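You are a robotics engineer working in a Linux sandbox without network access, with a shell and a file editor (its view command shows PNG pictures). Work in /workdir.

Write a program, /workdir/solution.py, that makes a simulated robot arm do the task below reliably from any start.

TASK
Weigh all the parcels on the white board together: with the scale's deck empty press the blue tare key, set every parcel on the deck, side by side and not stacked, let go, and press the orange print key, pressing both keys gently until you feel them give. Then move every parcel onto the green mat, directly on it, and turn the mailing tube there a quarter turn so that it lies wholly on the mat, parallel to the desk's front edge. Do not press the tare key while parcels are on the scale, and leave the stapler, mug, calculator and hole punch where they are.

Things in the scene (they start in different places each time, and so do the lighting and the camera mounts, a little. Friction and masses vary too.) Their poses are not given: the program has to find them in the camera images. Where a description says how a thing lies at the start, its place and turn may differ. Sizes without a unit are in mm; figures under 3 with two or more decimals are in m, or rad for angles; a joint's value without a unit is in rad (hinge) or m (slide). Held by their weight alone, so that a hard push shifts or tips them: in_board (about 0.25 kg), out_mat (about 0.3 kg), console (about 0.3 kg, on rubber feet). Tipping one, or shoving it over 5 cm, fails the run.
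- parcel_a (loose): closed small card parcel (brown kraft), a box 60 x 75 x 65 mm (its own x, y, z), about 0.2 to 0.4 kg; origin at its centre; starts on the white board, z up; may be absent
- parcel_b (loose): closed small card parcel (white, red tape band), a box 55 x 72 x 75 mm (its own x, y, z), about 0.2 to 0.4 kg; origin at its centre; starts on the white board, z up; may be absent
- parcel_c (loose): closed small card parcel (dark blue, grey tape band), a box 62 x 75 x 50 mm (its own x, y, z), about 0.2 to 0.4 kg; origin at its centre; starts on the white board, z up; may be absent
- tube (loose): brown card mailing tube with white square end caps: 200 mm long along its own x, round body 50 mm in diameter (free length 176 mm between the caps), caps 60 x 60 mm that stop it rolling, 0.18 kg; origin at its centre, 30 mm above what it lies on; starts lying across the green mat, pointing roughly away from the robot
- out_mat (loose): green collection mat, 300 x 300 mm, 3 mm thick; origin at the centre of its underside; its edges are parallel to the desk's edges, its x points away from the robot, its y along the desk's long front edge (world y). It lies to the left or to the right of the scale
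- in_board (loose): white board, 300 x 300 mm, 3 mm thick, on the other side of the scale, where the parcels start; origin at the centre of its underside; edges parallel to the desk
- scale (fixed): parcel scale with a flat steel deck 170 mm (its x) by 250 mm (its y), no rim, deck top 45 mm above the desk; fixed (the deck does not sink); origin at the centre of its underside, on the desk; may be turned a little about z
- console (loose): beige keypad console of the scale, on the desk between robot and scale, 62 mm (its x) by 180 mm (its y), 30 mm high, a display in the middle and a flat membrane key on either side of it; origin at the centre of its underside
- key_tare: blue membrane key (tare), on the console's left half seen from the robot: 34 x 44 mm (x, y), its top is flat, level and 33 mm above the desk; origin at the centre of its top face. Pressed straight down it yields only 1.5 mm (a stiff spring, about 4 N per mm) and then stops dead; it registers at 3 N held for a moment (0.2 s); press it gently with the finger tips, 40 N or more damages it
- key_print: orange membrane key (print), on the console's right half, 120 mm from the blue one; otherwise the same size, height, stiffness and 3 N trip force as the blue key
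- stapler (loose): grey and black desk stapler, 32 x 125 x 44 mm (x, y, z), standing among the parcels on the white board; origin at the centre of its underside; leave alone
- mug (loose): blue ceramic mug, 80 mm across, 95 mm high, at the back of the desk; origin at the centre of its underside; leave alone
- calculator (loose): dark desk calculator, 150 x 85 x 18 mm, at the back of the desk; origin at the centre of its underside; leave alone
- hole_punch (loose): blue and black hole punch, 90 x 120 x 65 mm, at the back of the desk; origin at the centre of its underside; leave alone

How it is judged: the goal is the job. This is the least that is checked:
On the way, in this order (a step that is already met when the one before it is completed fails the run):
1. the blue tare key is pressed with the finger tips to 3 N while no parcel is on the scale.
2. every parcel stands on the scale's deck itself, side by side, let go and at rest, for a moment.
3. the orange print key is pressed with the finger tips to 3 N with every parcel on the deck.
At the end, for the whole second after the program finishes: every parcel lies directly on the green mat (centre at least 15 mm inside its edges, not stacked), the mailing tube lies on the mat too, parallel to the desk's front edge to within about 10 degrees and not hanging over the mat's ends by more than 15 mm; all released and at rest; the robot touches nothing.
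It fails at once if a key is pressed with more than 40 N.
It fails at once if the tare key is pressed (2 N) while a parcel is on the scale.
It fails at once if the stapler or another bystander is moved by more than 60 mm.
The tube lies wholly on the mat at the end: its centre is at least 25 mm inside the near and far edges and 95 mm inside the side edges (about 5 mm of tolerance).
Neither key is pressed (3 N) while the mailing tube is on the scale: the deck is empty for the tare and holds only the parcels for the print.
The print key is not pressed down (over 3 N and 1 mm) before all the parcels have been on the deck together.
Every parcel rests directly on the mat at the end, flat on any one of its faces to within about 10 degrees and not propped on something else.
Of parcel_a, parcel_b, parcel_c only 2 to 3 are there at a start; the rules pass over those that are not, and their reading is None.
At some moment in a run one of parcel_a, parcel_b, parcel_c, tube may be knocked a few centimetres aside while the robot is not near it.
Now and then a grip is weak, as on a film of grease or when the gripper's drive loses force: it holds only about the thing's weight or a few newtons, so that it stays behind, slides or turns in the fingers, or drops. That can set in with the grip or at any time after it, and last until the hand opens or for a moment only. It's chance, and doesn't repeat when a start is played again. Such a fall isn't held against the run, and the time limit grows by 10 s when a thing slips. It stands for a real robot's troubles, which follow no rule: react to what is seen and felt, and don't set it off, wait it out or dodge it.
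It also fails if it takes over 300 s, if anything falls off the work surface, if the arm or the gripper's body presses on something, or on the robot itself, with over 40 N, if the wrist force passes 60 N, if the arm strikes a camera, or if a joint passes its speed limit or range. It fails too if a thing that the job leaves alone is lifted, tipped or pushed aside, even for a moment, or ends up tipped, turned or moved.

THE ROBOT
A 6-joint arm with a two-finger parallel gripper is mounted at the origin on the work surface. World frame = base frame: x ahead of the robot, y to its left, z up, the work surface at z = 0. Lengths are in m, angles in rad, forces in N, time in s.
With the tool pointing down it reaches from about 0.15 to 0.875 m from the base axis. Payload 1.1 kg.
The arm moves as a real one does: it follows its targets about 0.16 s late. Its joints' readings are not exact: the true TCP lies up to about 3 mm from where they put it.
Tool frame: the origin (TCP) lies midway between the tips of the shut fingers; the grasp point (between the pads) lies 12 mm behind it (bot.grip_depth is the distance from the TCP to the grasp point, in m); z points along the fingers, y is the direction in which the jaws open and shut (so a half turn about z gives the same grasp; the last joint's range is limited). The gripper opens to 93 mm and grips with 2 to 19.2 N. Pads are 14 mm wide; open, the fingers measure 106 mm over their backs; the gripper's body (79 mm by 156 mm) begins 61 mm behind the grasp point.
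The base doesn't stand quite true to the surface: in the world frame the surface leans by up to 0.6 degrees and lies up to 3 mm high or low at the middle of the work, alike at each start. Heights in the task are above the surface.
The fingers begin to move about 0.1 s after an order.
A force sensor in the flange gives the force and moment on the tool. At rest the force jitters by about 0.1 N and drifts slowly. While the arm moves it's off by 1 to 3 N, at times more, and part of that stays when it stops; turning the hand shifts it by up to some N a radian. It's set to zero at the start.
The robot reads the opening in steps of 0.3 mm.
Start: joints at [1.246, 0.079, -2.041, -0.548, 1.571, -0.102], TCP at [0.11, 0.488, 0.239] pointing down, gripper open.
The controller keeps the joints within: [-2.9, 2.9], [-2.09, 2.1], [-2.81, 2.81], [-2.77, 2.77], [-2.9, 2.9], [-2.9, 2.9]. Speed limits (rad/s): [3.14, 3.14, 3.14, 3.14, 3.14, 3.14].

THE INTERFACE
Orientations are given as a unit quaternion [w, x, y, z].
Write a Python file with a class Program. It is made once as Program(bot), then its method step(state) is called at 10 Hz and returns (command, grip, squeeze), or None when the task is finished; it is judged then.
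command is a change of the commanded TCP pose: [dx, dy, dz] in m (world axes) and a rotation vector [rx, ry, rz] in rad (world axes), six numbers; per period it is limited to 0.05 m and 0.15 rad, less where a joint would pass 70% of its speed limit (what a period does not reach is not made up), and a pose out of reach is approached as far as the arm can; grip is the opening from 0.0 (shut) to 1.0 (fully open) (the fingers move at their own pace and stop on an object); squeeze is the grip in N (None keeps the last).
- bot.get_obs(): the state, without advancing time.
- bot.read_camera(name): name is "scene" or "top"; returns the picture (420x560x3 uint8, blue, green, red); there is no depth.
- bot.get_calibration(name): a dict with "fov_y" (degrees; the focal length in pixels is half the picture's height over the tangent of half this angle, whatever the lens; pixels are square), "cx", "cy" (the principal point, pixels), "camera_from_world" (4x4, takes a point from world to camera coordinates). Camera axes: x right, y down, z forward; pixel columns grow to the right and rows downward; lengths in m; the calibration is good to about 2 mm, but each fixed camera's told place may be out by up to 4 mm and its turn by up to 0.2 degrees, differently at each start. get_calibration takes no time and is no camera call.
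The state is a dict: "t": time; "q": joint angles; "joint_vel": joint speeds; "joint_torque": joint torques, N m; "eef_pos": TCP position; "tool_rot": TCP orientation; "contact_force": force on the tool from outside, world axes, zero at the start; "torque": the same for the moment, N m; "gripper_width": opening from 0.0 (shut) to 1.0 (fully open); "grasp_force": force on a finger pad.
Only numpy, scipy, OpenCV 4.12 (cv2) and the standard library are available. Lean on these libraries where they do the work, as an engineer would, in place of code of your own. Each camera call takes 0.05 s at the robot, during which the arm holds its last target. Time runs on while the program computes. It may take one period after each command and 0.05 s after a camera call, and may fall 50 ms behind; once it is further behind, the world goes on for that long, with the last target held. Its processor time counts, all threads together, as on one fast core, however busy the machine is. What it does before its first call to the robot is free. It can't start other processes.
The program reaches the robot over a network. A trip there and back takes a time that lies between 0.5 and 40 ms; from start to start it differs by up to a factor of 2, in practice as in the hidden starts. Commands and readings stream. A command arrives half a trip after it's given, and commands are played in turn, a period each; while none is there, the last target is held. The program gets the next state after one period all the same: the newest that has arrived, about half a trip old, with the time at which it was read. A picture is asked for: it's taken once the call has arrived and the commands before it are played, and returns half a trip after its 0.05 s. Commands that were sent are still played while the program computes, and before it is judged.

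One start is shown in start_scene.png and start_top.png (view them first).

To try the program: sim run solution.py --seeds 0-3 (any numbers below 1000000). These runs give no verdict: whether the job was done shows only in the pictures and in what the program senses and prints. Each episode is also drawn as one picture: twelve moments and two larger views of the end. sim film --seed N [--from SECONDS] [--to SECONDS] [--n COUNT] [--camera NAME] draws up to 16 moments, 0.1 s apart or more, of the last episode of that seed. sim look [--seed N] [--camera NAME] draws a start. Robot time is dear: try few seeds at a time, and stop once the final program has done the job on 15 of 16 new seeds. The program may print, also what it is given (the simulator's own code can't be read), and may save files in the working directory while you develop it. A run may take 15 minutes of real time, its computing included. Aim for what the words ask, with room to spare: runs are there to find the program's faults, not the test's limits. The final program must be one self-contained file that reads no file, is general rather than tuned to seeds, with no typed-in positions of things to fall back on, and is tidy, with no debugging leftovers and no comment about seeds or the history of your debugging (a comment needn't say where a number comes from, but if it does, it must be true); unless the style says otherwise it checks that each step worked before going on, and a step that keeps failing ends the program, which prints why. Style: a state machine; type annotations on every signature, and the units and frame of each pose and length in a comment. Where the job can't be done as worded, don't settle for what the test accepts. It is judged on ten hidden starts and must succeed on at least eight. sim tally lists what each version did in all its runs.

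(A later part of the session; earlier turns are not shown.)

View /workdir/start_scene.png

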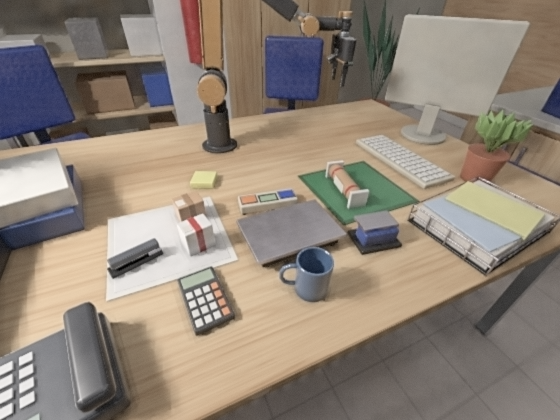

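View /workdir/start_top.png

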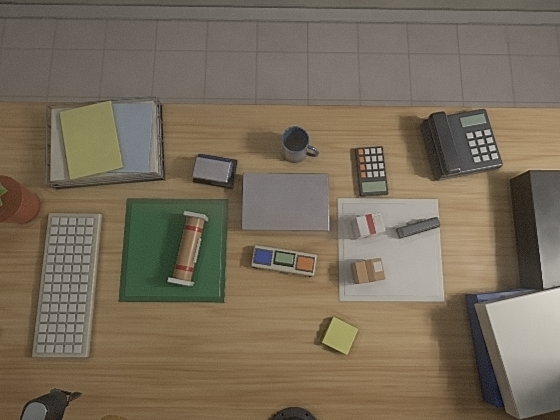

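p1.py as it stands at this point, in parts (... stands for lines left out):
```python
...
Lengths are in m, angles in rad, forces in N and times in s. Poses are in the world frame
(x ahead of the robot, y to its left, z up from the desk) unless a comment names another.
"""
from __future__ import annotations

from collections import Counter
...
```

View /workdir/o0.png

View /workdir/o2.png

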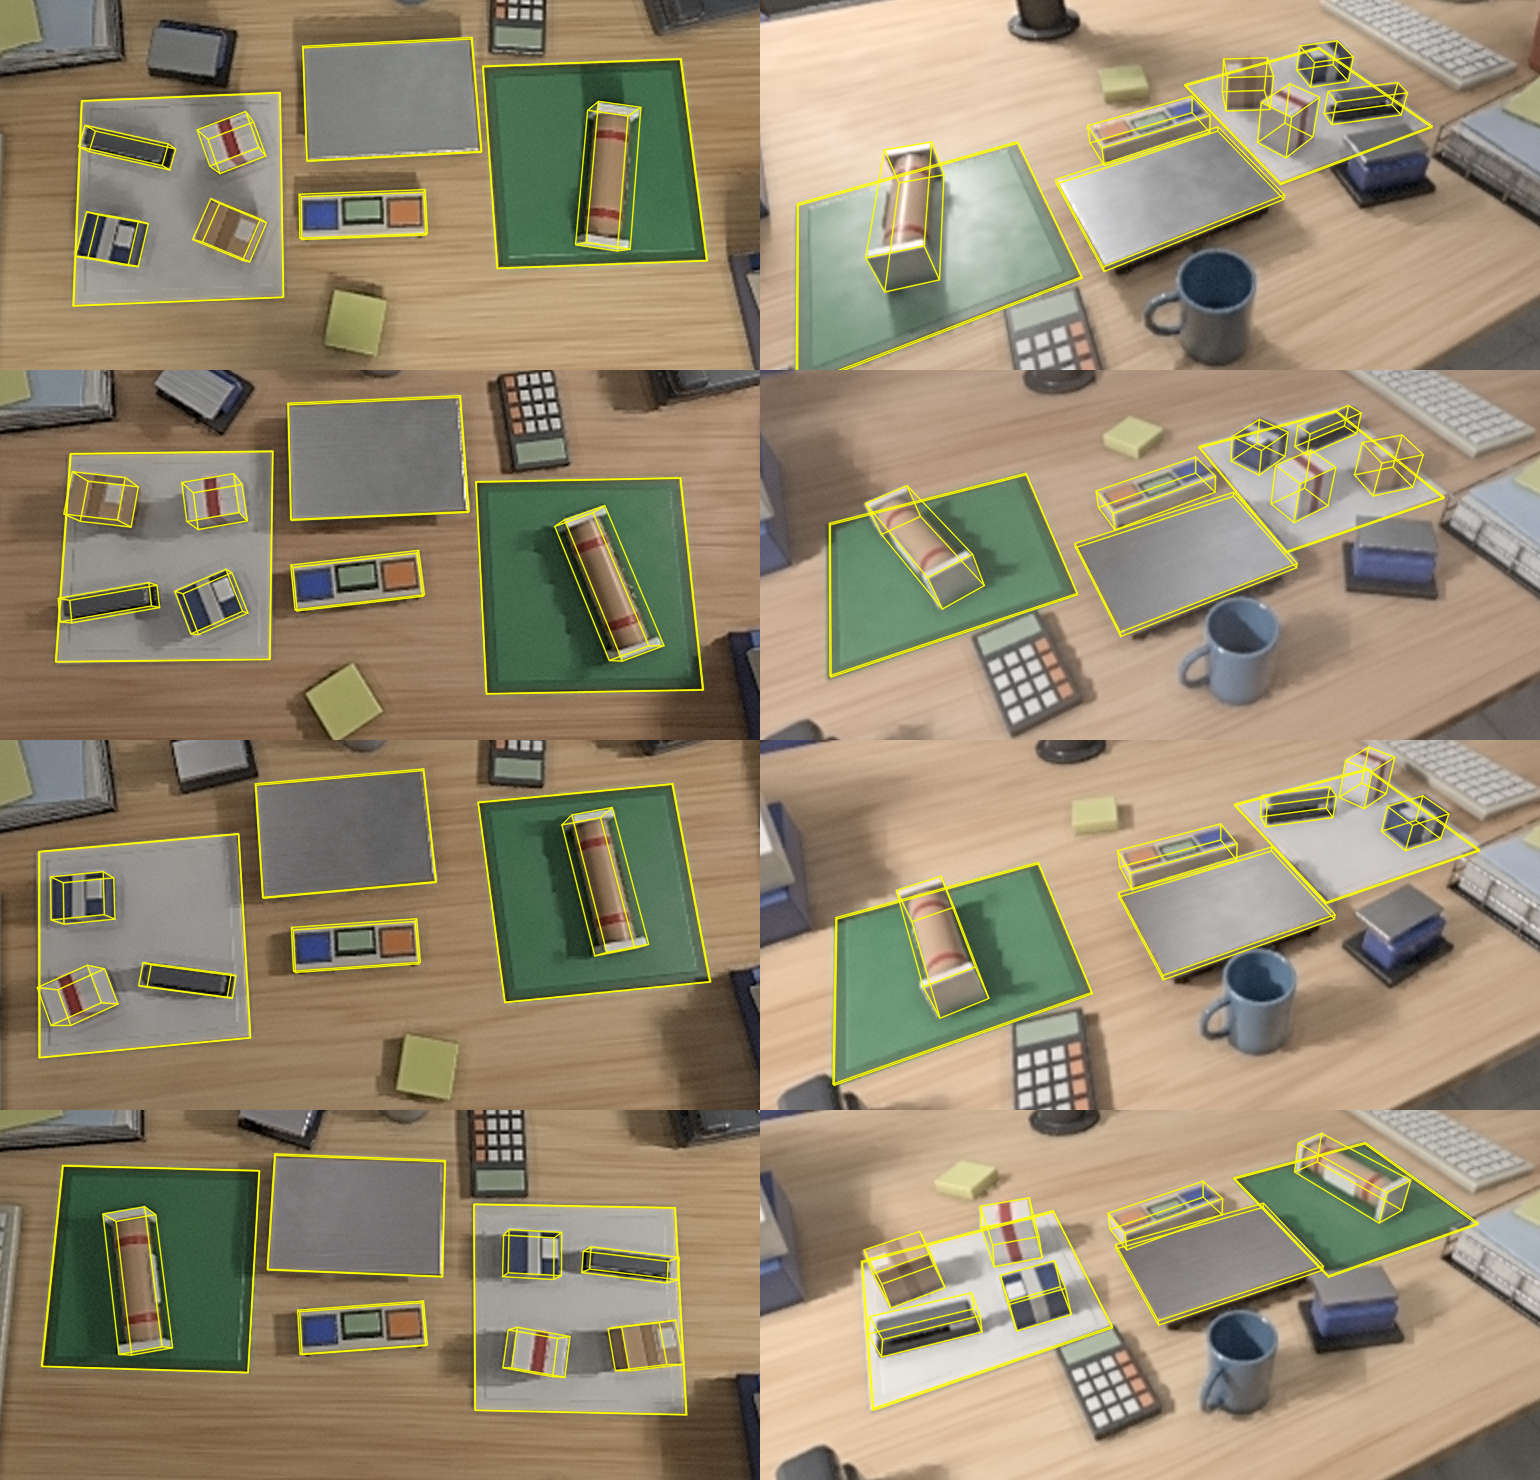

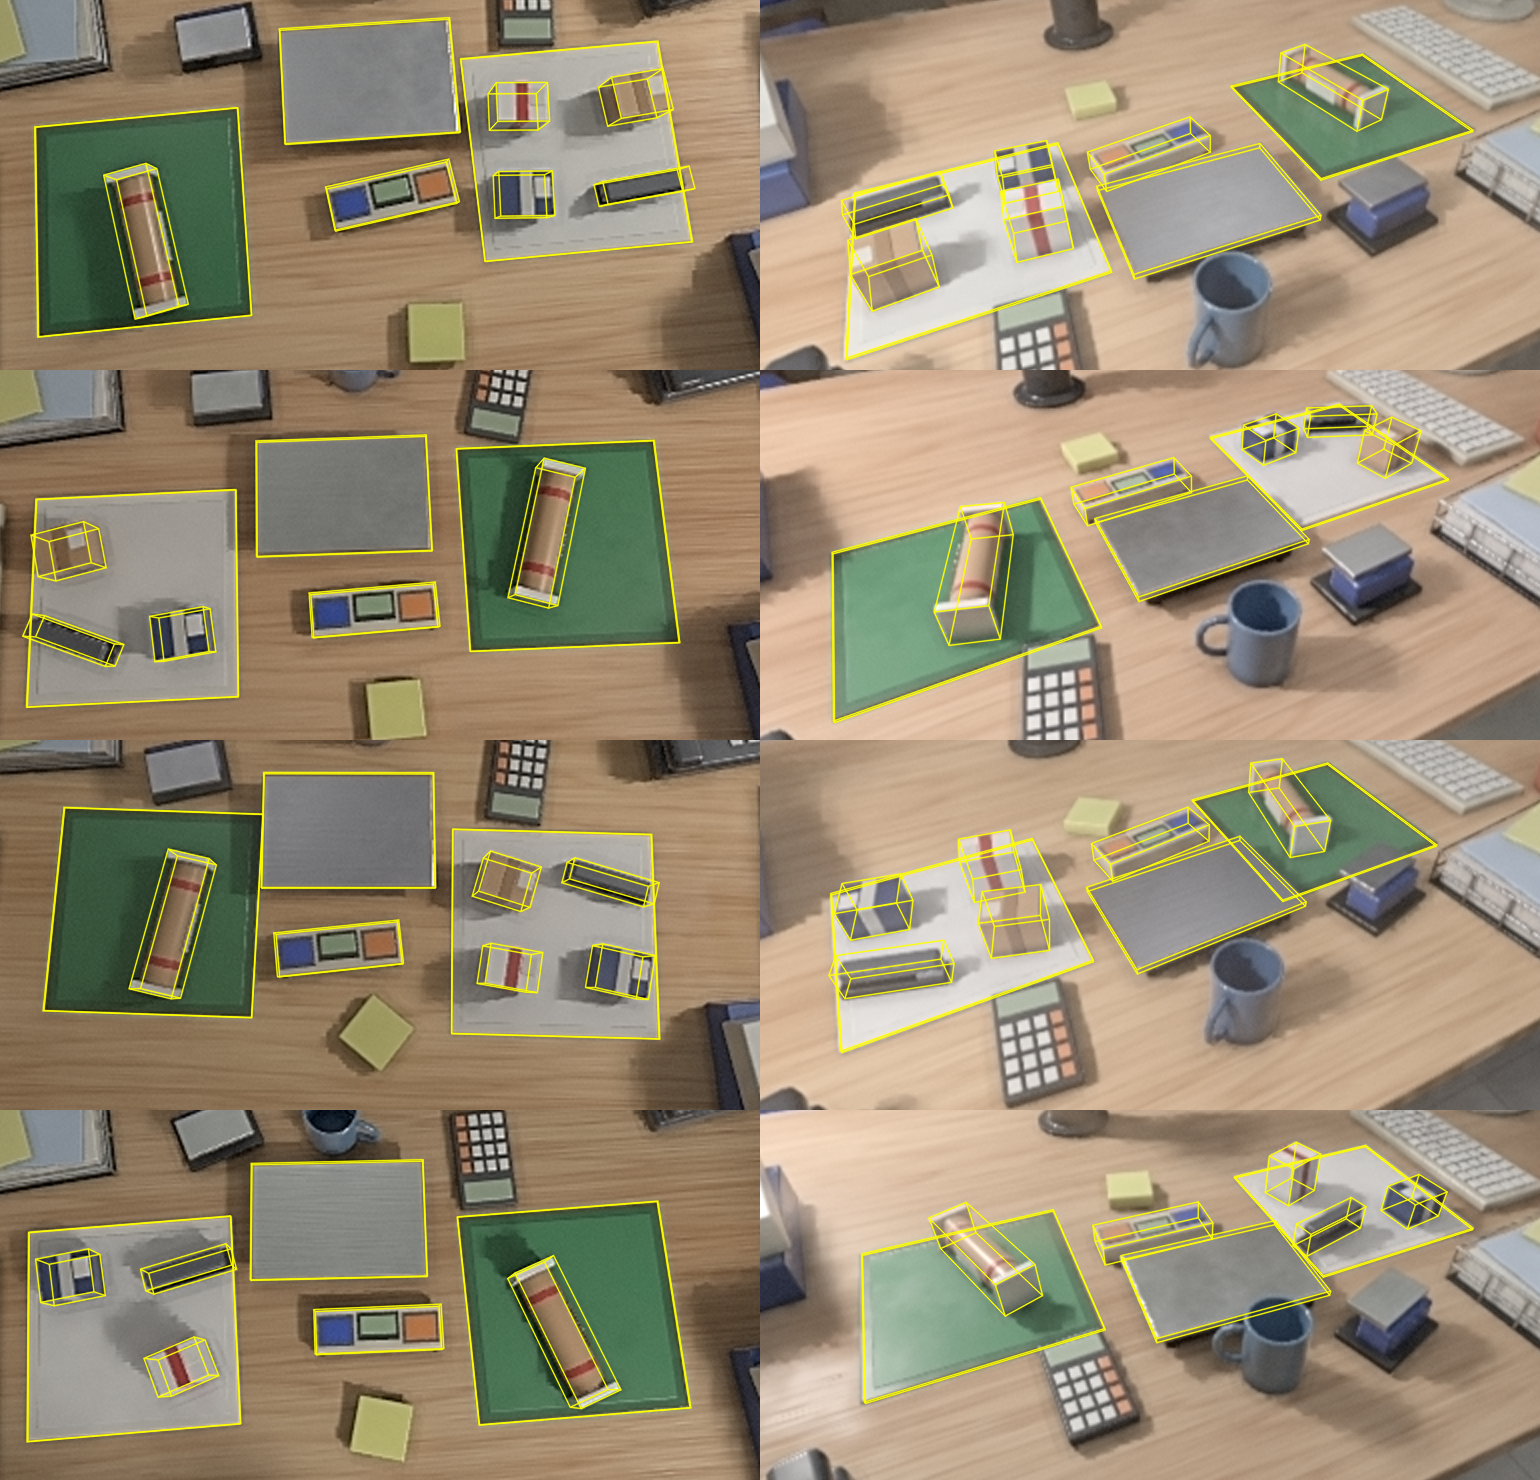

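```bash
cd /workdir; cat > e1.py <<'E'
exec(open('/workdir/p1.py').read().replace('from __future__ import annotations',''))
E
cp p1.py e1.py; cat >> e1.py <<'E'
import pickle
def tool(yaw): return Rotation.from_matrix(turn(yaw)@np.diag([1,-1,-1.]))
class Program:
    def __init__(s,bot):
        s.bot=bot;s.g=s.run();s.grip=1.;s.sq=19.;s.log=[];s.tag=''
    def step(s,st):
        s.st=st
        try: c=next(s.g)
        except StopIteration:
            pickle.dump(s.log,open('/workdir/log.pkl','wb'));return None
        s.log.append((s.tag,st,s.p.copy(),s.grip))
        return c,s.grip,s.sq
    def wait(s,n):
        for _ in range(n): yield np.zeros(6)
    def move(s,p,yaw,v=.3):
        p=np.array(p);p0=s.p.copy();r0=s.r;rv=(tool(yaw)*r0.inv()).as_rotvec()
        n=int(np.ceil(15*max(np.linalg.norm(p-p0)/v,np.linalg.norm(rv)/1.2,.3)));u0=0
        for i in range(1,n+1):
            u=i/n;u=u*u*(3-2*u);s.p=p0+u*(p-p0)
            yield np.r_[(u-u0)*(p-p0),(u-u0)*rv];u0=u
        s.r=tool(yaw)
    def down(s,dz,lim,n=100):
        f0=s.st['contact_force'][2]
        for i in range(n):
            if s.st['contact_force'][2]-f0>lim:break
            s.p[2]-=dz;yield np.array([0,0,-dz,0,0,0])
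    def run(s):
        b=s.bot;s.p=s.st['eef_pos'].copy();s.r=Rotation.from_quat(s.st['tool_rot'],scalar_first=True)
        k=Desk([Camera(b.get_calibration(n),420) for n in('top','scene')],[np.float32(b.read_camera(n)) for n in('top','scene')])
        key=k.keys[Paint.BLUE];s.grip=0
        s.tag='go';yield from s.move(key+[0,0,.15],np.pi/2)
        yield from s.move(key+[0,0,.012],np.pi/2);yield from s.wait(6)
        s.tag='press';yield from s.down(.0003,7);yield from s.wait(8)
        cv2.imwrite('/workdir/k1.png',np.hstack([b.read_camera('top'),b.read_camera('scene')]))
        s.tag='up';yield from s.move(key+[0,0,.13],np.pi/2);s.grip=1
        B=k.things['parcel_a'];y=B.yaw+np.pi/2;y=np.pi/2+wrap(y-np.pi/2,np.pi)
        yield from s.move([*B.centre[:2],.15],y)
        s.tag='desc';yield from s.move([*B.centre[:2],.025],y,.12);yield from s.wait(3)
        cv2.imwrite('/workdir/k2.png',np.hstack([b.read_camera('top'),b.read_camera('scene')]))
        s.tag='close';s.grip=0;yield from s.wait(15)
        s.tag='lift';yield from s.move([*B.centre[:2],.13],y,.2);yield from s.wait(3)
        yield from s.move([*k.deck.centre[:2],.13],np.pi/2,.2)
        yield from s.move([*k.deck.centre[:2],.08],np.pi/2,.2);yield from s.wait(4)
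        s.tag='place';yield from s.down(.001,5);yield from s.wait(5)
        s.tag='open';s.grip=1;yield from s.wait(10)
        s.tag='away';yield from s.move([*k.deck.centre[:2],.17],np.pi/2,.2)
        yield from s.move([.25,0,.2],np.pi/2);yield from s.wait(3)
        cv2.imwrite('/workdir/k3.png',np.hstack([b.read_camera('top'),b.read_camera('scene')]))
E
sim run e1.py --seeds 3; cat > v.py <<'E'
import pickle,numpy as np,cv2
np.set_printoptions(precision=1,suppress=True,floatmode='fixed')
for tag,s,p,g in pickle.load(open('log.pkl','rb')): print(tag,'%.2f'%s['t'],p*1e3,(s['eef_pos']-p)*1e3,s['contact_force'],'%.1f %.1f'%(s['gripper_width']*93,s['grasp_force']))
cv2.imwrite('a.png',np.vstack([cv2.imread(f'k{i}.png') for i in(1,2,3)]))
E
python3 v.py
```

View /workdir/a.png

```text
seed 3: ran (30.31 s, 0.27 s of it while the program computed)
  peaks (forces smoothed over 0.04 s; joint_speed as a share of its limit): {'wrist_N': 14.65, 'joint_speed': 0.32}
seed 3 drawn, picture: /workdir/pics/film_17_3.png
1 run
go 0.00 [111.7 485.3 237.5] [-1.5  1.8  0.3] [0.0 0.0 0.0] 93.1 0.0
go 0.49 [116.0 480.1 236.8] [-5.7  6.9  1.1] [-0.2 -0.1 -0.1] 93.1 0.0
go 0.59 [122.8 471.9 235.6] [-12.0  14.8   2.7] [-0.5  0.3 -0.0] 79.0 0.0
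go 0.69 [131.9 461.0 234.0] [-18.5  22.7   3.9] [-0.2 -0.1 -0.2] 51.2 0.0
go 0.79 [143.0 447.5 232.1] [-24.4  30.0   4.9] [-1.1  0.5 -1.3] 21.9 0.0
go 0.89 [156.0 431.8 229.8] [-29.6  36.5   5.9] [-0.4  1.4 -0.8] 3.0 0.0
go 0.99 [170.5 414.3 227.3] [-34.3  42.3   6.8] [ 0.1  0.4 -0.8] 0.5 0.0
go 1.09 [186.4 395.1 224.5] [-38.4  47.5   7.6] [ 0.3 -0.1 -1.2] 0.5 0.0
go 1.19 [203.4 374.7 221.6] [-41.9  51.8   8.3] [-0.5 -0.5 -0.9] 0.5 0.0
go 1.29 [221.2 353.2 218.5] [-44.7  55.4   8.9] [-0.3  0.1 -0.6] 0.5 0.0
go 1.39 [239.6 330.9 215.3] [-46.9  58.2   9.3] [-0.9  0.1  0.7] 0.5 0.0
go 1.49 [258.4 308.3 212.0] [-48.5  60.2   9.6] [-0.1  0.3 -1.6] 0.5 0.0
go 1.59 [277.3 285.5 208.7] [-49.4  61.4   9.8] [-1.0 -1.3  0.9] 0.5 0.0
go 1.69 [296.1 262.8 205.5] [-49.7  61.8   9.9] [1.1 0.9 0.8] 0.5 0.0
go 1.79 [314.5 240.6 202.3] [-49.3  61.4   9.9] [ 0.5 -1.1 -0.0] 0.5 0.0
go 1.89 [332.3 219.1 199.2] [-48.4  60.3   9.7] [ 0.2 -0.6 -2.3] 0.5 0.0
go 1.99 [349.2 198.6 196.2] [-46.7  58.3  10.2] [-0.4  0.8 -0.4] 0.5 0.0
go 2.09 [365.1 179.5 193.5] [-44.4  55.6  10.3] [-0.8 -0.3 -0.0] 0.5 0.0
go 2.19 [379.7 161.9 190.9] [-42.1  51.7   9.3] [-0.6  0.7 -1.6] 0.5 0.0
go 2.29 [392.6 146.3 188.7] [-39.2  47.1   8.0] [ 0.4  0.0 -0.1] 0.5 0.0
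go 2.39 [403.8 132.8 186.8] [-35.0  41.9   7.3] [-1.7 -0.1  1.3] 0.5 0.0
go 2.49 [412.9 121.8 185.2] [-30.2  36.0   6.4] [-1.2 -0.6 -1.1] 0.5 0.0
go 2.59 [419.7 113.6 184.0] [-24.7  29.1   5.4] [ 0.1 -0.1 -2.0] 0.5 0.0
go 2.69 [423.9 108.5 183.3] [-18.6  21.6   4.3] [ 0.3 -0.2 -1.6] 0.5 0.0
go 2.79 [425.4 106.7 183.0] [-11.8  13.2   3.1] [-0.0 -0.9 -0.4] 0.5 0.0
go 2.89 [425.4 106.7 175.4] [-5.6  6.2  9.7] [-0.7 -0.2 -0.8] 0.5 0.0
go 2.99 [425.4 106.7 155.6] [-1.9  2.3 28.6] [-0.3  0.0 -0.4] 0.5 0.0
go 3.09 [425.4 106.7 128.7] [ 0.7  1.2 52.7] [-1.5 -0.1  0.1] 0.5 0.0
go 3.19 [425.4 106.7  99.3] [ 2.1  1.2 70.6] [-1.1 -0.1 -0.3] 0.5 0.0
go 3.29 [425.4 106.7  72.4] [ 2.5  1.2 76.3] [-0.7 -0.4 -0.5] 0.5 0.0
go 3.39 [425.4 106.7  52.6] [ 2.6  1.2 69.0] [-1.2 -1.2 -0.4] 0.5 0.0
go 3.49 [425.4 106.7  45.0] [ 2.2  1.2 48.5] [-0.6 -0.4 -0.1] 0.5 0.0
go 3.59 [425.4 106.7  45.0] [ 1.4  1.1 24.1] [-0.6  0.3 -0.4] 0.5 0.0
go 3.69 [425.4 106.7  45.0] [0.4 0.9 8.2] [-0.3  0.3 -0.9] 0.5 0.0
go 3.79 [425.4 106.7  45.0] [0.2 0.9 2.2] [-0.2  0.3 -0.7] 0.5 0.0
go 3.89 [425.4 106.7  45.0] [0.8 0.8 1.7] [-0.5  0.5 -0.2] 0.5 0.0
go 3.99 [425.4 106.7  45.0] [0.9 0.8 1.8] [-0.4  0.3 -0.6] 0.5 0.0
go 4.09 [425.4 106.7  45.0] [0.8 0.7 1.6] [-0.7  0.5  0.0] 0.5 0.0
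press 4.19 [425.4 106.7  44.7] [0.6 0.7 1.6] [-0.6  0.5 -0.4] 0.5 0.0
press 4.29 [425.4 106.7  44.4] [0.4 0.7 1.7] [-0.2  0.3 -0.2] 0.5 0.0
press 4.39 [425.4 106.7  44.1] [0.3 0.6 1.7] [-0.8 -0.1 -0.0] 0.5 0.0
press 4.49 [425.4 106.7  43.8] [0.3 0.6 1.7] [-0.8  0.2  0.2] 0.5 0.0
press 4.59 [425.4 106.7  43.5] [0.2 0.6 1.6] [-0.7 -0.1  0.2] 0.5 0.0
press 4.69 [425.4 106.7  43.2] [0.2 0.6 1.6] [-0.7  0.4  0.0] 0.5 0.0
press 4.79 [425.4 106.7  42.9] [0.2 0.6 1.6] [-0.9  0.4 -0.1] 0.5 0.0
press 4.89 [425.4 106.7  42.6] [0.2 0.6 1.6] [-0.6  0.7 -0.2] 0.5 0.0
press 4.99 [425.4 106.7  42.3] [0.2 0.6 1.6] [-1.3  0.4 -0.3] 0.5 0.0
press 5.09 [425.4 106.7  42.0] [0.2 0.6 1.6] [-0.6  0.1 -0.1] 0.5 0.0
press 5.19 [425.4 106.7  41.7] [0.2 0.6 1.6] [-0.5  0.4 -0.2] 0.5 0.0
press 5.29 [425.4 106.7  41.4] [0.2 0.6 1.6] [-0.5  0.5 -0.6] 0.5 0.0
press 5.39 [425.4 106.7  41.1] [0.2 0.6 1.6] [-0.7  0.3 -0.4] 0.5 0.0
press 5.49 [425.4 106.7  40.8] [0.2 0.6 1.6] [-0.3  0.2 -0.6] 0.5 0.0
press 5.59 [425.4 106.7  40.5] [0.2 0.6 1.6] [-0.3  0.3 -0.4] 0.5 0.0
press 5.69 [425.4 106.7  40.2] [0.2 0.6 1.6] [-0.4  0.2 -0.5] 0.5 0.0
press 5.79 [425.4 106.7  39.9] [0.2 0.6 1.6] [-0.2  0.3 -0.3] 0.5 0.0
press 5.89 [425.4 106.7  39.6] [0.2 0.6 1.6] [-0.3  0.5 -0.5] 0.5 0.0
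press 5.99 [425.4 106.7  39.3] [0.2 0.6 1.6] [-0.4  0.4 -0.4] 0.5 0.0
press 6.09 [425.4 106.7  39.0] [0.2 0.6 1.6] [-0.4  0.4 -0.3] 0.5 0.0
press 6.19 [425.4 106.7  38.7] [0.2 0.6 1.6] [ 0.0  0.5 -0.0] 0.5 0.0
press 6.29 [425.4 106.7  38.4] [0.2 0.6 1.6] [-0.2  0.5 -0.1] 0.5 0.0
press 6.39 [425.4 106.7  38.1] [0.2 0.6 1.6] [-0.2  0.4 -0.3] 0.5 0.0
press 6.49 [425.4 106.7  37.8] [0.2 0.6 1.6] [-0.2  0.3 -0.1] 0.5 0.0
press 6.59 [425.4 106.7  37.5] [0.2 0.6 1.6] [-0.1  0.5  0.2] 0.5 0.0
press 6.69 [425.4 106.7  37.2] [0.2 0.6 1.6] [-0.5  0.7  0.0] 0.5 0.0
press 6.79 [425.4 106.7  36.9] [0.2 0.6 1.6] [-0.3  0.6  0.1] 0.5 0.0
press 6.89 [425.4 106.7  36.6] [0.2 0.6 1.6] [-0.4  0.2 -0.1] 0.5 0.0
press 6.99 [425.4 106.7  36.3] [0.2 0.6 1.6] [-0.3  0.1 -0.2] 0.5 0.0
press 7.09 [425.4 106.7  36.0] [0.2 0.6 1.6] [-0.4 -0.0  0.1] 0.5 0.0
press 7.19 [425.4 106.7  35.7] [0.2 0.6 1.6] [-0.7  0.1 -0.1] 0.5 0.0
press 7.29 [425.4 106.7  35.4] [0.2 0.6 1.6] [-0.8 -0.2 -0.3] 0.5 0.0
press 7.39 [425.4 106.7  35.1] [0.2 0.6 1.6] [-0.6 -0.0 -0.1] 0.5 0.0
press 7.49 [425.4 106.7  34.8] [0.2 0.6 1.6] [-0.7 -0.2 -0.3] 0.5 0.0
press 7.59 [425.4 106.7  34.5] [0.2 0.6 1.6] [-0.7 -0.3 -0.3] 0.5 0.0
press 7.69 [425.4 106.7  34.2] [0.2 0.6 1.6] [-0.7 -0.1 -0.4] 0.5 0.0
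press 7.79 [425.4 106.7  33.9] [0.2 0.6 1.6] [-0.6  0.0 -0.5] 0.5 0.0
press 7.89 [425.4 106.7  33.6] [0.2 0.6 1.6] [-0.6  0.1 -0.4] 0.5 0.0
press 7.99 [425.4 106.7  33.3] [0.2 0.6 1.6] [-0.5  0.1 -0.3] 0.5 0.0
press 8.09 [425.4 106.7  33.0] [0.2 0.6 1.6] [-0.4 -0.0 -0.1] 0.5 0.0
press 8.19 [425.4 106.7  32.7] [0.2 0.6 1.6] [-0.5 -0.5 -0.4] 0.5 0.0
press 8.29 [425.4 106.7  32.4] [0.2 0.6 1.6] [-0.5  0.0 -0.4] 0.5 0.0
press 8.39 [425.4 106.7  32.1] [0.2 0.6 1.6] [-0.5 -0.4 -0.2] 0.5 0.0
press 8.49 [425.4 106.7  31.8] [0.1 0.6 1.5] [-0.6 -0.1 -0.7] 0.5 0.0
press 8.59 [425.4 106.7  31.5] [0.1 0.6 1.5] [-0.4  0.0 -0.7] 0.5 0.0
press 8.69 [425.4 106.7  31.2] [0.1 0.6 1.5] [-0.5  0.3 -0.5] 0.5 0.0
press 8.79 [425.4 106.7  30.9] [0.1 0.6 1.5] [-0.4  0.4 -0.5] 0.5 0.0
press 8.89 [425.4 106.7  30.6] [0.1 0.6 1.5] [-0.4  0.4 -0.7] 0.5 0.0
press 8.99 [425.4 106.7  30.3] [0.1 0.6 1.5] [-0.3  0.4 -0.5] 0.5 0.0
press 9.09 [425.4 106.7  30.0] [0.1 0.6 1.5] [-0.6  0.3 -0.5] 0.5 0.0
press 9.19 [425.4 106.7  29.7] [0.1 0.6 1.5] [-0.6  0.1 -0.4] 0.5 0.0
press 9.29 [425.4 106.7  29.4] [0.1 0.6 1.5] [-0.8  0.2 -0.3] 0.5 0.0
press 9.39 [425.4 106.7  29.1] [0.1 0.6 1.5] [-0.9  0.1 -0.7] 0.5 0.0
press 9.49 [425.4 106.7  28.8] [0.0 0.6 1.5] [-0.8  0.1 -0.4] 0.5 0.1
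press 9.59 [425.4 106.7  28.5] [0.1 0.6 1.6] [-1.3 -0.0  0.8] 0.5 0.5
press 9.69 [425.4 106.7  28.2] [0.1 0.6 1.6] [-1.5  0.1  1.4] 0.5 0.9
press 9.79 [425.4 106.7  27.9] [0.1 0.6 1.7] [-2.0  0.1  2.4] 0.5 1.3
press 9.89 [425.4 106.7  27.6] [0.1 0.6 1.7] [-2.4 -0.2  3.5] 0.5 1.8
press 9.99 [425.4 106.7  27.3] [0.1 0.6 1.7] [-2.8 -0.1  4.1] 0.5 2.3
press 10.09 [425.4 106.7  27.0] [0.1 0.6 1.7] [-3.0  0.0  5.5] 0.5 2.8
press 10.19 [425.4 106.7  27.0] [0.2 0.6 1.6] [-4.9 -0.2  8.5] 0.5 4.3
press 10.29 [425.4 106.7  27.0] [0.3 0.6 1.5] [-6.8 -0.9 11.3] 0.5 5.7
press 10.39 [425.4 106.7  27.0] [0.3 0.6 1.5] [-7.9 -0.8 12.3] 0.5 6.2
press 10.49 [425.4 106.7  27.0] [0.3 0.6 1.5] [-8.3 -1.0 12.5] 0.5 6.3
press 10.59 [425.4 106.7  27.0] [0.3 0.6 1.5] [-8.2 -0.7 12.3] 0.5 6.3
press 10.69 [425.4 106.7  27.0] [0.3 0.6 1.5] [-8.1 -0.9 12.4] 0.5 6.3
press 10.79 [425.4 106.7  27.0] [0.3 0.6 1.5] [-8.2 -0.6 12.2] 0.5 6.3
press 10.89 [425.4 106.7  27.0] [0.3 0.6 1.5] [-8.0 -0.8 12.2] 0.5 6.3
up 10.99 [425.4 106.7  34.5] [ 0.3  0.6 -6.1] [-8.1 -0.8 12.2] 0.5 6.3
up 11.23 [425.4 106.7  54.0] [  0.3   0.6 -25.5] [-8.1 -1.1 12.2] 0.5 6.3
up 11.33 [425.4 106.7  80.5] [ -0.2   0.6 -50.1] [ 0.0  0.3 -0.9] 0.5 0.0
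up 11.43 [425.4 106.7 109.5] [ -1.3   0.4 -68.7] [-0.6  0.4 -1.3] 0.5 0.0
up 11.53 [425.4 106.7 136.0] [ -1.0   0.4 -74.7] [-1.4  0.8 -0.9] 0.5 0.0
up 11.63 [425.4 106.7 155.5] [ -0.1   0.6 -67.3] [-0.4 -0.9 -0.4] 0.5 0.0
up 11.73 [425.4 106.7 163.0] [  0.6   0.7 -47.0] [ 0.1  0.6 -1.4] 0.5 0.0
up 11.83 [425.4 104.2 162.9] [  1.1   3.2 -22.9] [-0.4  0.2 -1.0] 0.5 0.0
up 11.93 [425.2  96.9 162.7] [ 1.3 10.5 -7.1] [0.8 0.6 0.3] 0.5 0.0
up 12.03 [424.9  85.4 162.4] [ 1.1 20.7 -1.0] [-0.5  0.4 -0.6] 14.6 0.0
up 12.13 [424.5  70.0 162.0] [ 1.5 31.6  0.7] [ 0.2  0.9 -0.3] 42.2 0.0
up 12.23 [424.0  51.3 161.4] [ 1.8 41.6  1.3] [-0.5 -0.1 -0.0] 71.7 0.0
up 12.33 [423.5  29.6 160.8] [ 1.6 50.5  1.5] [-0.3  0.1 -0.1] 90.1 0.0
up 12.43 [422.9   5.4 160.1] [ 1.9 58.3  1.8] [-0.7  1.0 -1.1] 92.6 0.0
up 12.53 [422.3 -20.8 159.4] [ 2.1 65.0  2.0] [-0.5 -0.2  0.1] 92.8 0.0
up 12.63 [421.6 -48.5 158.6] [ 2.3 70.4  2.2] [ 0.1  0.2 -0.3] 93.1 0.0
up 12.73 [420.9 -77.4 157.8] [ 2.5 74.7  2.4] [ 0.1  1.4 -1.0] 93.1 0.0
up 12.83 [ 420.1 -107.0  156.9] [ 2.6 77.8  3.2] [-0.9 -0.4 -0.6] 93.1 0.0
up 12.93 [ 419.4 -136.8  156.1] [ 1.8 79.8  2.9] [ 0.4  2.0 -0.9] 93.1 0.0
up 13.03 [ 418.7 -166.4  155.2] [ 1.9 80.5  2.9] [-0.0  0.3 -0.0] 93.1 0.0
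up 13.13 [ 417.9 -195.3  154.4] [ 1.9 79.9  3.0] [-0.6  0.4  0.2] 93.1 0.0
up 13.23 [ 417.3 -223.0  153.6] [ 1.9 78.1  3.0] [-1.7 -0.6 -0.7] 93.1 0.0
up 13.33 [ 416.6 -249.2  152.9] [ 2.0 75.0  3.1] [-1.5 -0.3  0.8] 93.1 0.0
up 13.43 [ 416.0 -273.4  152.2] [ 1.8 70.7  2.9] [-0.1 -0.3 -0.1] 93.1 0.0
up 13.53 [ 415.5 -295.1  151.6] [ 1.6 65.2  2.8] [-1.7 -0.5 -2.3] 93.1 0.0
up 13.63 [ 415.0 -313.8  151.0] [ 1.3 58.5  2.6] [-0.8 -0.2 -0.8] 93.1 0.0
up 13.73 [ 414.6 -329.2  150.6] [ 0.9 50.5  2.3] [-1.0 -0.9 -0.7] 93.1 0.0
up 13.83 [ 414.3 -340.7  150.3] [ 0.6 41.4  1.9] [ 0.1 -0.2 -0.3] 93.1 0.0
up 13.93 [ 414.2 -348.0  150.1] [ 0.2 31.0  1.6] [-1.4  0.3 -0.4] 93.1 0.0
up 14.03 [ 414.1 -350.5  150.0] [ 0.0 19.3  1.2] [-2.0  0.8 -0.2] 93.1 0.0
desc 14.13 [ 414.1 -350.5  148.6] [-0.0  9.2  2.3] [-1.7  0.5 -0.5] 93.1 0.0
desc 14.23 [ 414.1 -350.5  144.6] [0.0 3.5 6.1] [-0.6 -0.1 -0.9] 93.1 0.0
desc 14.33 [ 414.1 -350.5  138.5] [ 0.1  1.6 11.5] [-0.7  0.5 -0.3] 93.1 0.0
desc 14.43 [ 414.1 -350.5  130.5] [ 0.6  0.8 17.7] [-0.3  0.5 -0.2] 93.1 0.0
desc 14.53 [ 414.1 -350.5  121.0] [ 1.1  0.2 23.0] [-1.1  0.6  0.0] 93.1 0.0
desc 14.63 [ 414.1 -350.5  110.4] [ 0.8  0.4 26.4] [-1.2 -0.0 -0.5] 93.1 0.0
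desc 14.73 [ 414.1 -350.5   99.2] [ 0.6  0.5 28.9] [-1.1  0.6  0.4] 93.1 0.0
desc 14.83 [ 414.1 -350.5   87.5] [ 0.4  0.5 30.6] [-1.5 -0.5  0.1] 93.1 0.0
desc 14.93 [ 414.1 -350.5   75.8] [ 0.4  0.5 31.5] [-1.4 -0.1 -0.0] 93.1 0.0
desc 15.03 [ 414.1 -350.5   64.6] [ 0.3  0.6 31.4] [-1.3 -0.4 -1.1] 93.1 0.0
desc 15.13 [ 414.1 -350.5   54.0] [ 0.3  0.6 30.3] [-0.9  0.9  0.2] 93.1 0.0
desc 15.23 [ 414.1 -350.5   44.5] [ 0.2  0.6 28.3] [-1.8 -0.4 -0.4] 93.1 0.0
desc 15.33 [ 414.1 -350.5   36.5] [ 0.2  0.6 25.3] [-0.6  0.3 -0.9] 93.1 0.0
desc 15.43 [ 414.1 -350.5   30.4] [ 0.2  0.6 21.3] [-0.7  0.0 -0.4] 93.1 0.0
desc 15.53 [ 414.1 -350.5   26.4] [ 0.2  0.7 16.4] [-0.3 -0.4 -0.4] 93.1 0.0
desc 15.63 [ 414.1 -350.5   25.0] [ 0.2  0.7 10.5] [0.2 0.4 0.3] 93.1 0.0
desc 15.73 [ 414.1 -350.5   25.0] [0.1 0.7 5.1] [ 0.2 -0.2 -0.5] 93.1 0.0
desc 15.83 [ 414.1 -350.5   25.0] [0.0 0.8 2.0] [-0.5 -0.1 -0.5] 93.1 0.0
desc 15.93 [ 414.1 -350.5   25.0] [0.1 0.8 1.0] [-0.9 -0.0  0.1] 93.1 0.0
close 16.03 [ 414.1 -350.5   25.0] [0.1 0.7 0.9] [-0.8 -0.0 -0.1] 93.1 0.0
close 16.27 [ 414.1 -350.5   25.0] [0.1 0.7 0.8] [-0.7  0.1  0.2] 93.1 0.0
close 16.37 [ 414.1 -350.5   25.0] [0.1 0.7 0.8] [-0.8  0.0 -0.0] 79.0 0.0
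close 16.47 [ 414.1 -350.5   25.0] [0.1 0.7 0.7] [-0.6 -1.1 -1.5] 59.8 19.0
close 16.57 [ 414.1 -350.5   25.0] [0.1 0.7 0.7] [-0.6  0.4  0.1] 59.8 19.0
close 16.67 [ 414.1 -350.5   25.0] [0.1 0.7 0.8] [-0.6  0.3  0.2] 59.8 19.0
close 16.77 [ 414.1 -350.5   25.0] [0.1 0.7 0.7] [-0.7  0.3  0.1] 59.8 19.0
close 16.87 [ 414.1 -350.5   25.0] [0.1 0.7 0.7] [-0.7  0.2 -0.1] 59.8 19.0
close 16.97 [ 414.1 -350.5   25.0] [0.1 0.7 0.7] [-0.7  0.0 -0.1] 59.8 19.0
close 17.07 [ 414.1 -350.5   25.0] [0.1 0.7 0.7] [-0.8  0.3 -0.0] 59.8 19.0
close 17.17 [ 414.1 -350.5   25.0] [0.1 0.7 0.7] [-0.7  0.2 -0.0] 59.8 19.0
close 17.27 [ 414.1 -350.5   25.0] [0.1 0.7 0.7] [-1.1  0.6 -0.1] 59.8 19.0
close 17.37 [ 414.1 -350.5   25.0] [0.1 0.7 0.7] [-1.3  0.6  0.1] 59.8 19.0
close 17.47 [ 414.1 -350.5   25.0] [0.1 0.7 0.7] [-1.3  0.7  0.2] 59.8 19.0
close 17.57 [ 414.1 -350.5   25.0] [0.1 0.7 0.7] [-1.5  1.2  0.2] 59.8 19.0
lift 17.67 [ 414.1 -350.5   29.5] [ 0.1  0.7 -3.8] [-1.5  1.0  0.2] 59.8 19.0
lift 17.77 [ 414.1 -350.5   41.4] [  0.1   0.7 -15.7] [-1.5  1.2  0.3] 59.8 19.0
lift 17.87 [ 414.1 -350.5   58.2] [ -0.5   1.3 -32.2] [-1.5  1.1 -5.6] 59.8 19.0
lift 17.97 [ 414.1 -350.5   77.5] [ -0.6   1.4 -44.6] [-0.6 -0.3 -5.0] 59.8 19.0
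lift 18.07 [ 414.1 -350.5   96.8] [ -0.5   1.2 -50.1] [-0.9 -0.2 -4.6] 59.8 19.0
lift 18.17 [ 414.1 -350.5  113.6] [ -0.7   1.4 -49.9] [-0.0 -1.3 -4.9] 59.8 19.0
lift 18.27 [ 414.1 -350.5  125.5] [ -0.4   1.2 -42.7] [ 0.1  1.5 -5.1] 59.8 19.0
lift 18.37 [ 414.1 -350.5  130.0] [ -0.2   1.0 -28.9] [-1.2  0.7 -4.1] 59.8 19.0
lift 18.47 [ 414.1 -350.5  130.0] [ -0.1   0.9 -13.7] [-1.2  0.9 -4.2] 59.8 19.0
lift 18.57 [ 414.1 -350.5  130.0] [ 0.0  0.7 -4.1] [-0.3  0.6 -3.5] 59.8 19.0
lift 18.67 [ 414.1 -350.5  130.0] [-0.0  0.8 -0.7] [-0.8  0.9 -4.3] 59.8 19.0
lift 18.77 [ 414.6 -349.4  130.0] [-0.7 -0.0 -0.4] [-0.9  0.8 -4.5] 59.8 19.0
lift 18.87 [ 415.9 -346.4  130.0] [-2.0 -3.1 -0.3] [-0.8  0.6 -4.6] 59.8 19.0
lift 18.97 [ 418.0 -341.5  130.0] [-4.0 -8.1  0.1] [-0.8  0.6 -4.5] 59.8 19.0
lift 19.07 [ 420.9 -334.9  130.0] [ -5.9 -13.7   0.9] [-0.4 -0.3 -4.6] 59.8 19.0
lift 19.17 [ 424.5 -326.6  130.0] [ -7.6 -18.3   1.2] [-0.5 -0.6 -4.7] 59.8 19.0
lift 19.27 [ 428.8 -316.8  130.0] [ -9.5 -22.1   1.0] [-1.4 -0.3 -3.5] 59.8 19.0
lift 19.37 [ 433.6 -305.7  130.0] [-11.1 -25.8   0.9] [-1.3 -0.5 -4.5] 59.8 19.0
lift 19.47 [ 439.0 -293.3  130.0] [-12.7 -29.3   0.9] [-0.7 -0.1 -4.8] 59.8 19.0
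lift 19.57 [ 444.9 -279.8  130.0] [-14.1 -32.5   0.9] [-0.3  0.6 -4.0] 59.8 19.0
lift 19.67 [ 451.3 -265.3  130.0] [-15.4 -35.4   0.8] [-0.5  0.5 -3.9] 59.8 19.0
lift 19.77 [ 458.0 -249.9  130.0] [-16.5 -38.1   0.8] [-0.1 -1.0 -3.6] 59.8 19.0
lift 19.87 [ 465.0 -233.8  130.0] [-17.5 -40.4   0.9] [-0.2  0.0 -4.1] 59.8 19.0
lift 19.97 [ 472.3 -217.1  130.0] [-18.4 -42.4   0.9] [-1.8 -0.2 -3.6] 59.8 19.0
lift 20.07 [ 479.8 -199.8  130.0] [-19.1 -44.1   0.9] [-0.2  0.1 -5.0] 59.8 19.0
lift 20.17 [ 487.5 -182.2  130.0] [-19.7 -45.4   0.9] [-1.0 -0.3 -5.3] 59.8 19.0
lift 20.27 [ 495.3 -164.3  130.0] [-20.1 -46.5   0.9] [-0.5 -0.3 -4.4] 59.8 19.0
lift 20.37 [ 503.2 -146.4  130.0] [-20.6 -47.0   0.9] [-1.0  0.3 -4.8] 59.8 19.0
lift 20.47 [ 511.0 -128.4  130.0] [-21.3 -47.1   1.1] [-0.9 -0.7 -3.9] 59.8 19.0
lift 20.57 [ 518.8 -110.5  130.0] [-21.1 -47.2   1.8] [ 0.5 -0.2 -4.1] 59.8 19.0
lift 20.67 [526.5 -92.9 130.0] [-21.0 -46.9   1.8] [-1.1 -1.0 -4.4] 59.8 19.0
lift 20.77 [534.0 -75.6 130.0] [-20.7 -46.2   1.8] [-1.8 -0.6 -5.5] 59.8 19.0
lift 20.87 [541.3 -58.9 130.0] [-20.3 -45.2   1.8] [-0.0  0.5 -3.6] 59.8 19.0
lift 20.97 [548.3 -42.8 130.0] [-19.8 -43.8   1.8] [-0.2  0.4 -4.8] 59.8 19.0
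lift 21.07 [555.1 -27.4 130.0] [-19.1 -42.1   1.8] [-1.0 -0.3 -5.1] 59.8 19.0
lift 21.17 [561.4 -12.9 130.0] [-18.2 -40.1   1.8] [ 0.2 -0.0 -4.1] 59.8 19.0
lift 21.27 [567.3   0.6 130.0] [-17.2 -37.7   1.8] [-0.4  0.9 -5.1] 59.8 19.0
lift 21.37 [572.7  13.0 130.0] [-16.1 -35.0   1.8] [-0.7  0.4 -4.7] 59.8 19.0
lift 21.47 [577.5  24.1 130.0] [-14.8 -32.0   1.8] [-0.7  1.3 -4.0] 59.8 19.0
lift 21.57 [581.8  33.9 130.0] [-13.3 -28.6   1.6] [-1.0  0.3 -3.7] 59.8 19.0
lift 21.67 [585.4  42.2 130.0] [-11.4 -25.1   1.3] [-0.7  0.4 -3.9] 59.8 19.0
lift 21.77 [588.3  48.8 130.0] [ -9.5 -21.2   1.0] [ 0.0  0.3 -3.9] 59.8 19.0
lift 21.87 [590.4  53.7 130.0] [ -7.5 -16.9   0.8] [ 0.2 -0.2 -4.4] 59.8 19.0
lift 21.97 [591.8  56.7 130.0] [ -5.4 -12.2   0.8] [-0.5  0.9 -4.3] 59.8 19.0
lift 22.07 [592.2  57.8 130.0] [-3.2 -7.2  0.7] [-0.1  0.6 -5.0] 59.8 19.0
lift 22.17 [592.2  57.8 124.8] [-1.4 -2.9  5.9] [-0.4 -0.3 -4.9] 59.8 19.0
lift 22.27 [592.2  57.8 112.4] [-0.3 -0.6 18.3] [-0.6  0.5 -3.7] 59.8 19.0
lift 22.37 [592.2  57.8  97.6] [ 0.4  0.3 31.1] [-1.0  0.6 -3.7] 59.8 19.0
lift 22.47 [592.2  57.8  85.2] [ 1.8  0.4 36.8] [-0.9  0.1 -2.4] 59.8 19.0
lift 22.57 [592.2  57.8  80.0] [ 1.1  0.4 28.6] [-0.7  0.3 -3.4] 59.8 19.0
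lift 22.67 [592.2  57.8  80.0] [ 0.5  0.4 14.6] [-0.3  0.1 -3.6] 59.8 19.0
lift 22.77 [592.2  57.8  80.0] [-0.1  0.4  4.7] [ 0.1  0.8 -5.3] 59.8 19.0
lift 22.87 [592.2  57.8  80.0] [-0.1  0.4  1.1] [-0.5  0.4 -5.1] 59.8 19.0
lift 22.97 [592.2  57.8  80.0] [0.5 0.5 1.2] [ 0.2  0.1 -3.9] 59.8 19.0
place 23.07 [592.2  57.8  79.0] [0.6 0.6 2.3] [ 0.2  0.3 -4.2] 59.8 19.0
place 23.17 [592.2  57.8  78.0] [0.5 0.7 3.2] [ 0.0  0.4 -4.4] 59.8 19.0
place 23.27 [592.2  57.8  77.0] [0.5 0.7 3.9] [ 0.1  0.3 -4.1] 59.8 19.0
place 23.37 [592.2  57.8  76.0] [0.3 0.7 3.7] [ 0.2 -0.2 -3.9] 59.8 19.0
place 23.47 [592.2  57.8  75.0] [0.3 0.7 3.6] [-0.2  0.3 -4.7] 59.8 19.0
place 23.57 [592.2  57.8  74.0] [0.2 0.6 3.5] [-0.1  0.4 -4.4] 59.8 19.0
place 23.67 [592.2  57.8  73.0] [0.2 0.7 3.5] [-0.2  0.2 -4.4] 59.8 19.0
place 23.77 [592.2  57.8  72.0] [0.2 0.7 3.5] [-0.7  0.2 -4.2] 59.8 19.0
place 23.87 [592.2  57.8  71.0] [0.2 0.7 3.5] [-0.3  0.5 -3.8] 59.8 19.0
place 23.97 [592.2  57.8  70.0] [0.2 0.7 3.5] [-0.3  0.3 -3.9] 59.8 19.0
place 24.07 [592.2  57.8  69.0] [0.2 0.6 3.5] [-0.2  0.5 -4.2] 59.8 19.0
place 24.17 [592.2  57.8  68.0] [0.2 0.7 3.5] [-0.3 -0.1 -4.3] 59.8 19.0
place 24.27 [592.2  57.8  67.0] [0.2 0.7 3.5] [-0.6  0.7 -4.2] 59.8 19.0
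place 24.37 [592.2  57.8  66.0] [0.4 0.6 3.6] [-1.4  0.0 -1.0] 59.8 19.0
place 24.47 [592.2  57.8  66.0] [0.9 0.7 3.6] [-3.2 -0.0  4.4] 59.8 18.9
place 24.57 [592.2  57.8  66.0] [1.4 0.7 3.6] [-4.9  0.3  9.4] 59.8 18.9
place 24.67 [592.2  57.8  66.0] [1.6 0.7 3.6] [-4.7  0.0 10.1] 59.8 18.9
place 24.77 [592.2  57.8  66.0] [1.7 0.7 3.7] [-5.0  0.2 10.0] 59.8 18.9
place 24.87 [592.2  57.8  66.0] [1.7 0.7 3.6] [-5.2  0.4 10.1] 59.8 18.9
open 24.97 [592.2  57.8  66.0] [1.7 0.7 3.7] [-5.1  0.2 10.0] 59.8 18.9
open 25.07 [592.2  57.8  66.0] [1.7 0.7 3.7] [-5.0  0.1 10.1] 59.8 18.9
open 25.17 [592.2  57.8  66.0] [1.2 0.7 2.3] [-0.4  0.4 -0.8] 73.6 0.0
open 25.27 [592.2  57.8  66.0] [1.0 0.7 1.4] [-0.2  0.3 -0.6] 90.4 0.0
open 25.37 [592.2  57.8  66.0] [0.8 0.7 1.2] [-0.0  0.2  0.0] 92.6 0.0
open 25.47 [592.2  57.8  66.0] [0.7 0.7 1.1] [-0.1  0.4 -0.3] 92.8 0.0
open 25.57 [592.2  57.8  66.0] [0.5 0.7 0.9] [-0.4  0.5 -0.5] 93.1 0.0
open 25.67 [592.2  57.8  66.0] [0.4 0.7 0.8] [-0.1  0.0 -0.4] 93.1 0.0
open 25.77 [592.2  57.8  66.0] [0.3 0.7 0.8] [-0.0  0.1 -0.2] 93.1 0.0
open 25.87 [592.2  57.8  66.0] [0.3 0.7 0.8] [-0.4 -0.1 -0.3] 93.1 0.0
away 25.97 [592.2  57.8  70.5] [ 0.2  0.7 -3.7] [-0.0  0.2 -0.5] 93.1 0.0
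away 26.07 [592.2  57.8  82.2] [  0.2   0.7 -15.5] [-0.2  0.3 -0.6] 93.1 0.0
away 26.17 [592.2  57.8  98.9] [ -0.7   0.7 -31.9] [ 0.3  0.5 -0.7] 93.1 0.0
away 26.27 [592.2  57.8 118.0] [ -1.7   0.7 -44.6] [-0.3  0.3 -1.0] 93.1 0.0
away 26.37 [592.2  57.8 137.1] [ -1.1   0.7 -49.8] [ 0.3 -0.6 -1.5] 93.1 0.0
away 26.47 [592.2  57.8 153.8] [ -0.6   0.7 -48.9] [ 0.2  0.4 -0.9] 93.1 0.0
away 26.57 [592.2  57.8 165.5] [ -0.3   0.7 -41.8] [-1.5 -0.1  0.3] 93.1 0.0
away 26.67 [592.2  57.8 170.0] [ -0.1   0.7 -28.1] [-0.0 -0.0 -0.2] 93.1 0.0
away 26.77 [589.2  57.3 170.3] [  3.1   1.2 -13.4] [-0.0  0.1 -0.5] 93.1 0.0
away 26.87 [580.5  55.8 171.0] [11.9  2.7 -4.7] [-0.1  0.0 -0.1] 93.1 0.0
away 26.97 [566.9  53.5 172.2] [24.4  4.9 -2.0] [ 0.2  0.4 -0.6] 93.1 0.0
away 27.07 [549.0  50.5 173.8] [36.5  7.4 -3.0] [ 0.3 -0.4 -1.1] 93.1 0.0
away 27.17 [527.7  46.9 175.7] [47.3  9.2 -4.2] [-0.3 -0.1 -0.7] 93.1 0.0
away 27.27 [503.5  42.8 177.8] [56.7 10.7 -4.9] [-1.0  0.6 -0.7] 93.1 0.0
away 27.37 [477.2  38.4 180.1] [64.3 12.0 -5.4] [0.5 0.5 0.1] 93.1 0.0
away 27.47 [449.5  33.7 182.5] [70.1 12.8 -5.7] [ 0.9  0.3 -1.5] 93.1 0.0
away 27.57 [421.1  28.9 185.0] [73.8 13.4 -5.8] [ 0.5 -0.0 -2.4] 93.1 0.0
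away 27.67 [392.7  24.1 187.5] [75.7 13.7 -5.8] [-0.2 -1.0 -0.1] 93.1 0.0
away 27.77 [365.0  19.4 189.9] [75.9 13.6 -5.4] [-1.1 -1.5 -0.1] 93.1 0.0
away 27.87 [338.7  15.0 192.2] [73.9 13.2 -5.1] [-0.0  0.2 -0.9] 93.1 0.0
away 27.97 [314.5  10.9 194.3] [70.0 12.5 -4.6] [ 1.2 -0.4 -0.8] 93.1 0.0
away 28.07 [293.2   7.3 196.2] [64.2 11.5 -4.0] [ 0.3  0.1 -1.1] 93.1 0.0
away 28.17 [275.3   4.3 197.8] [56.6 10.2 -3.3] [ 0.7 -0.3 -1.3] 93.1 0.0
away 28.27 [261.7   2.0 199.0] [47.0  8.6 -2.4] [-1.4 -0.0 -0.7] 93.1 0.0
away 28.37 [253.1   0.5 199.7] [35.7  6.7 -1.5] [-1.2  0.6  0.0] 93.1 0.0
away 28.47 [250.0   0.0 200.0] [22.5  4.4 -0.4] [-0.9  0.8 -1.0] 93.1 0.0
away 28.57 [250.0   0.0 200.0] [10.6  2.5  0.6] [-0.3  0.3 -1.0] 93.1 0.0
away 28.67 [250.0   0.0 200.0] [3.9 1.3 1.2] [-0.7 -0.2 -0.7] 93.1 0.0
away 28.77 [250.0   0.0 200.0] [1.3 0.9 1.2] [-0.2  0.3 -0.2] 93.1 0.0
```

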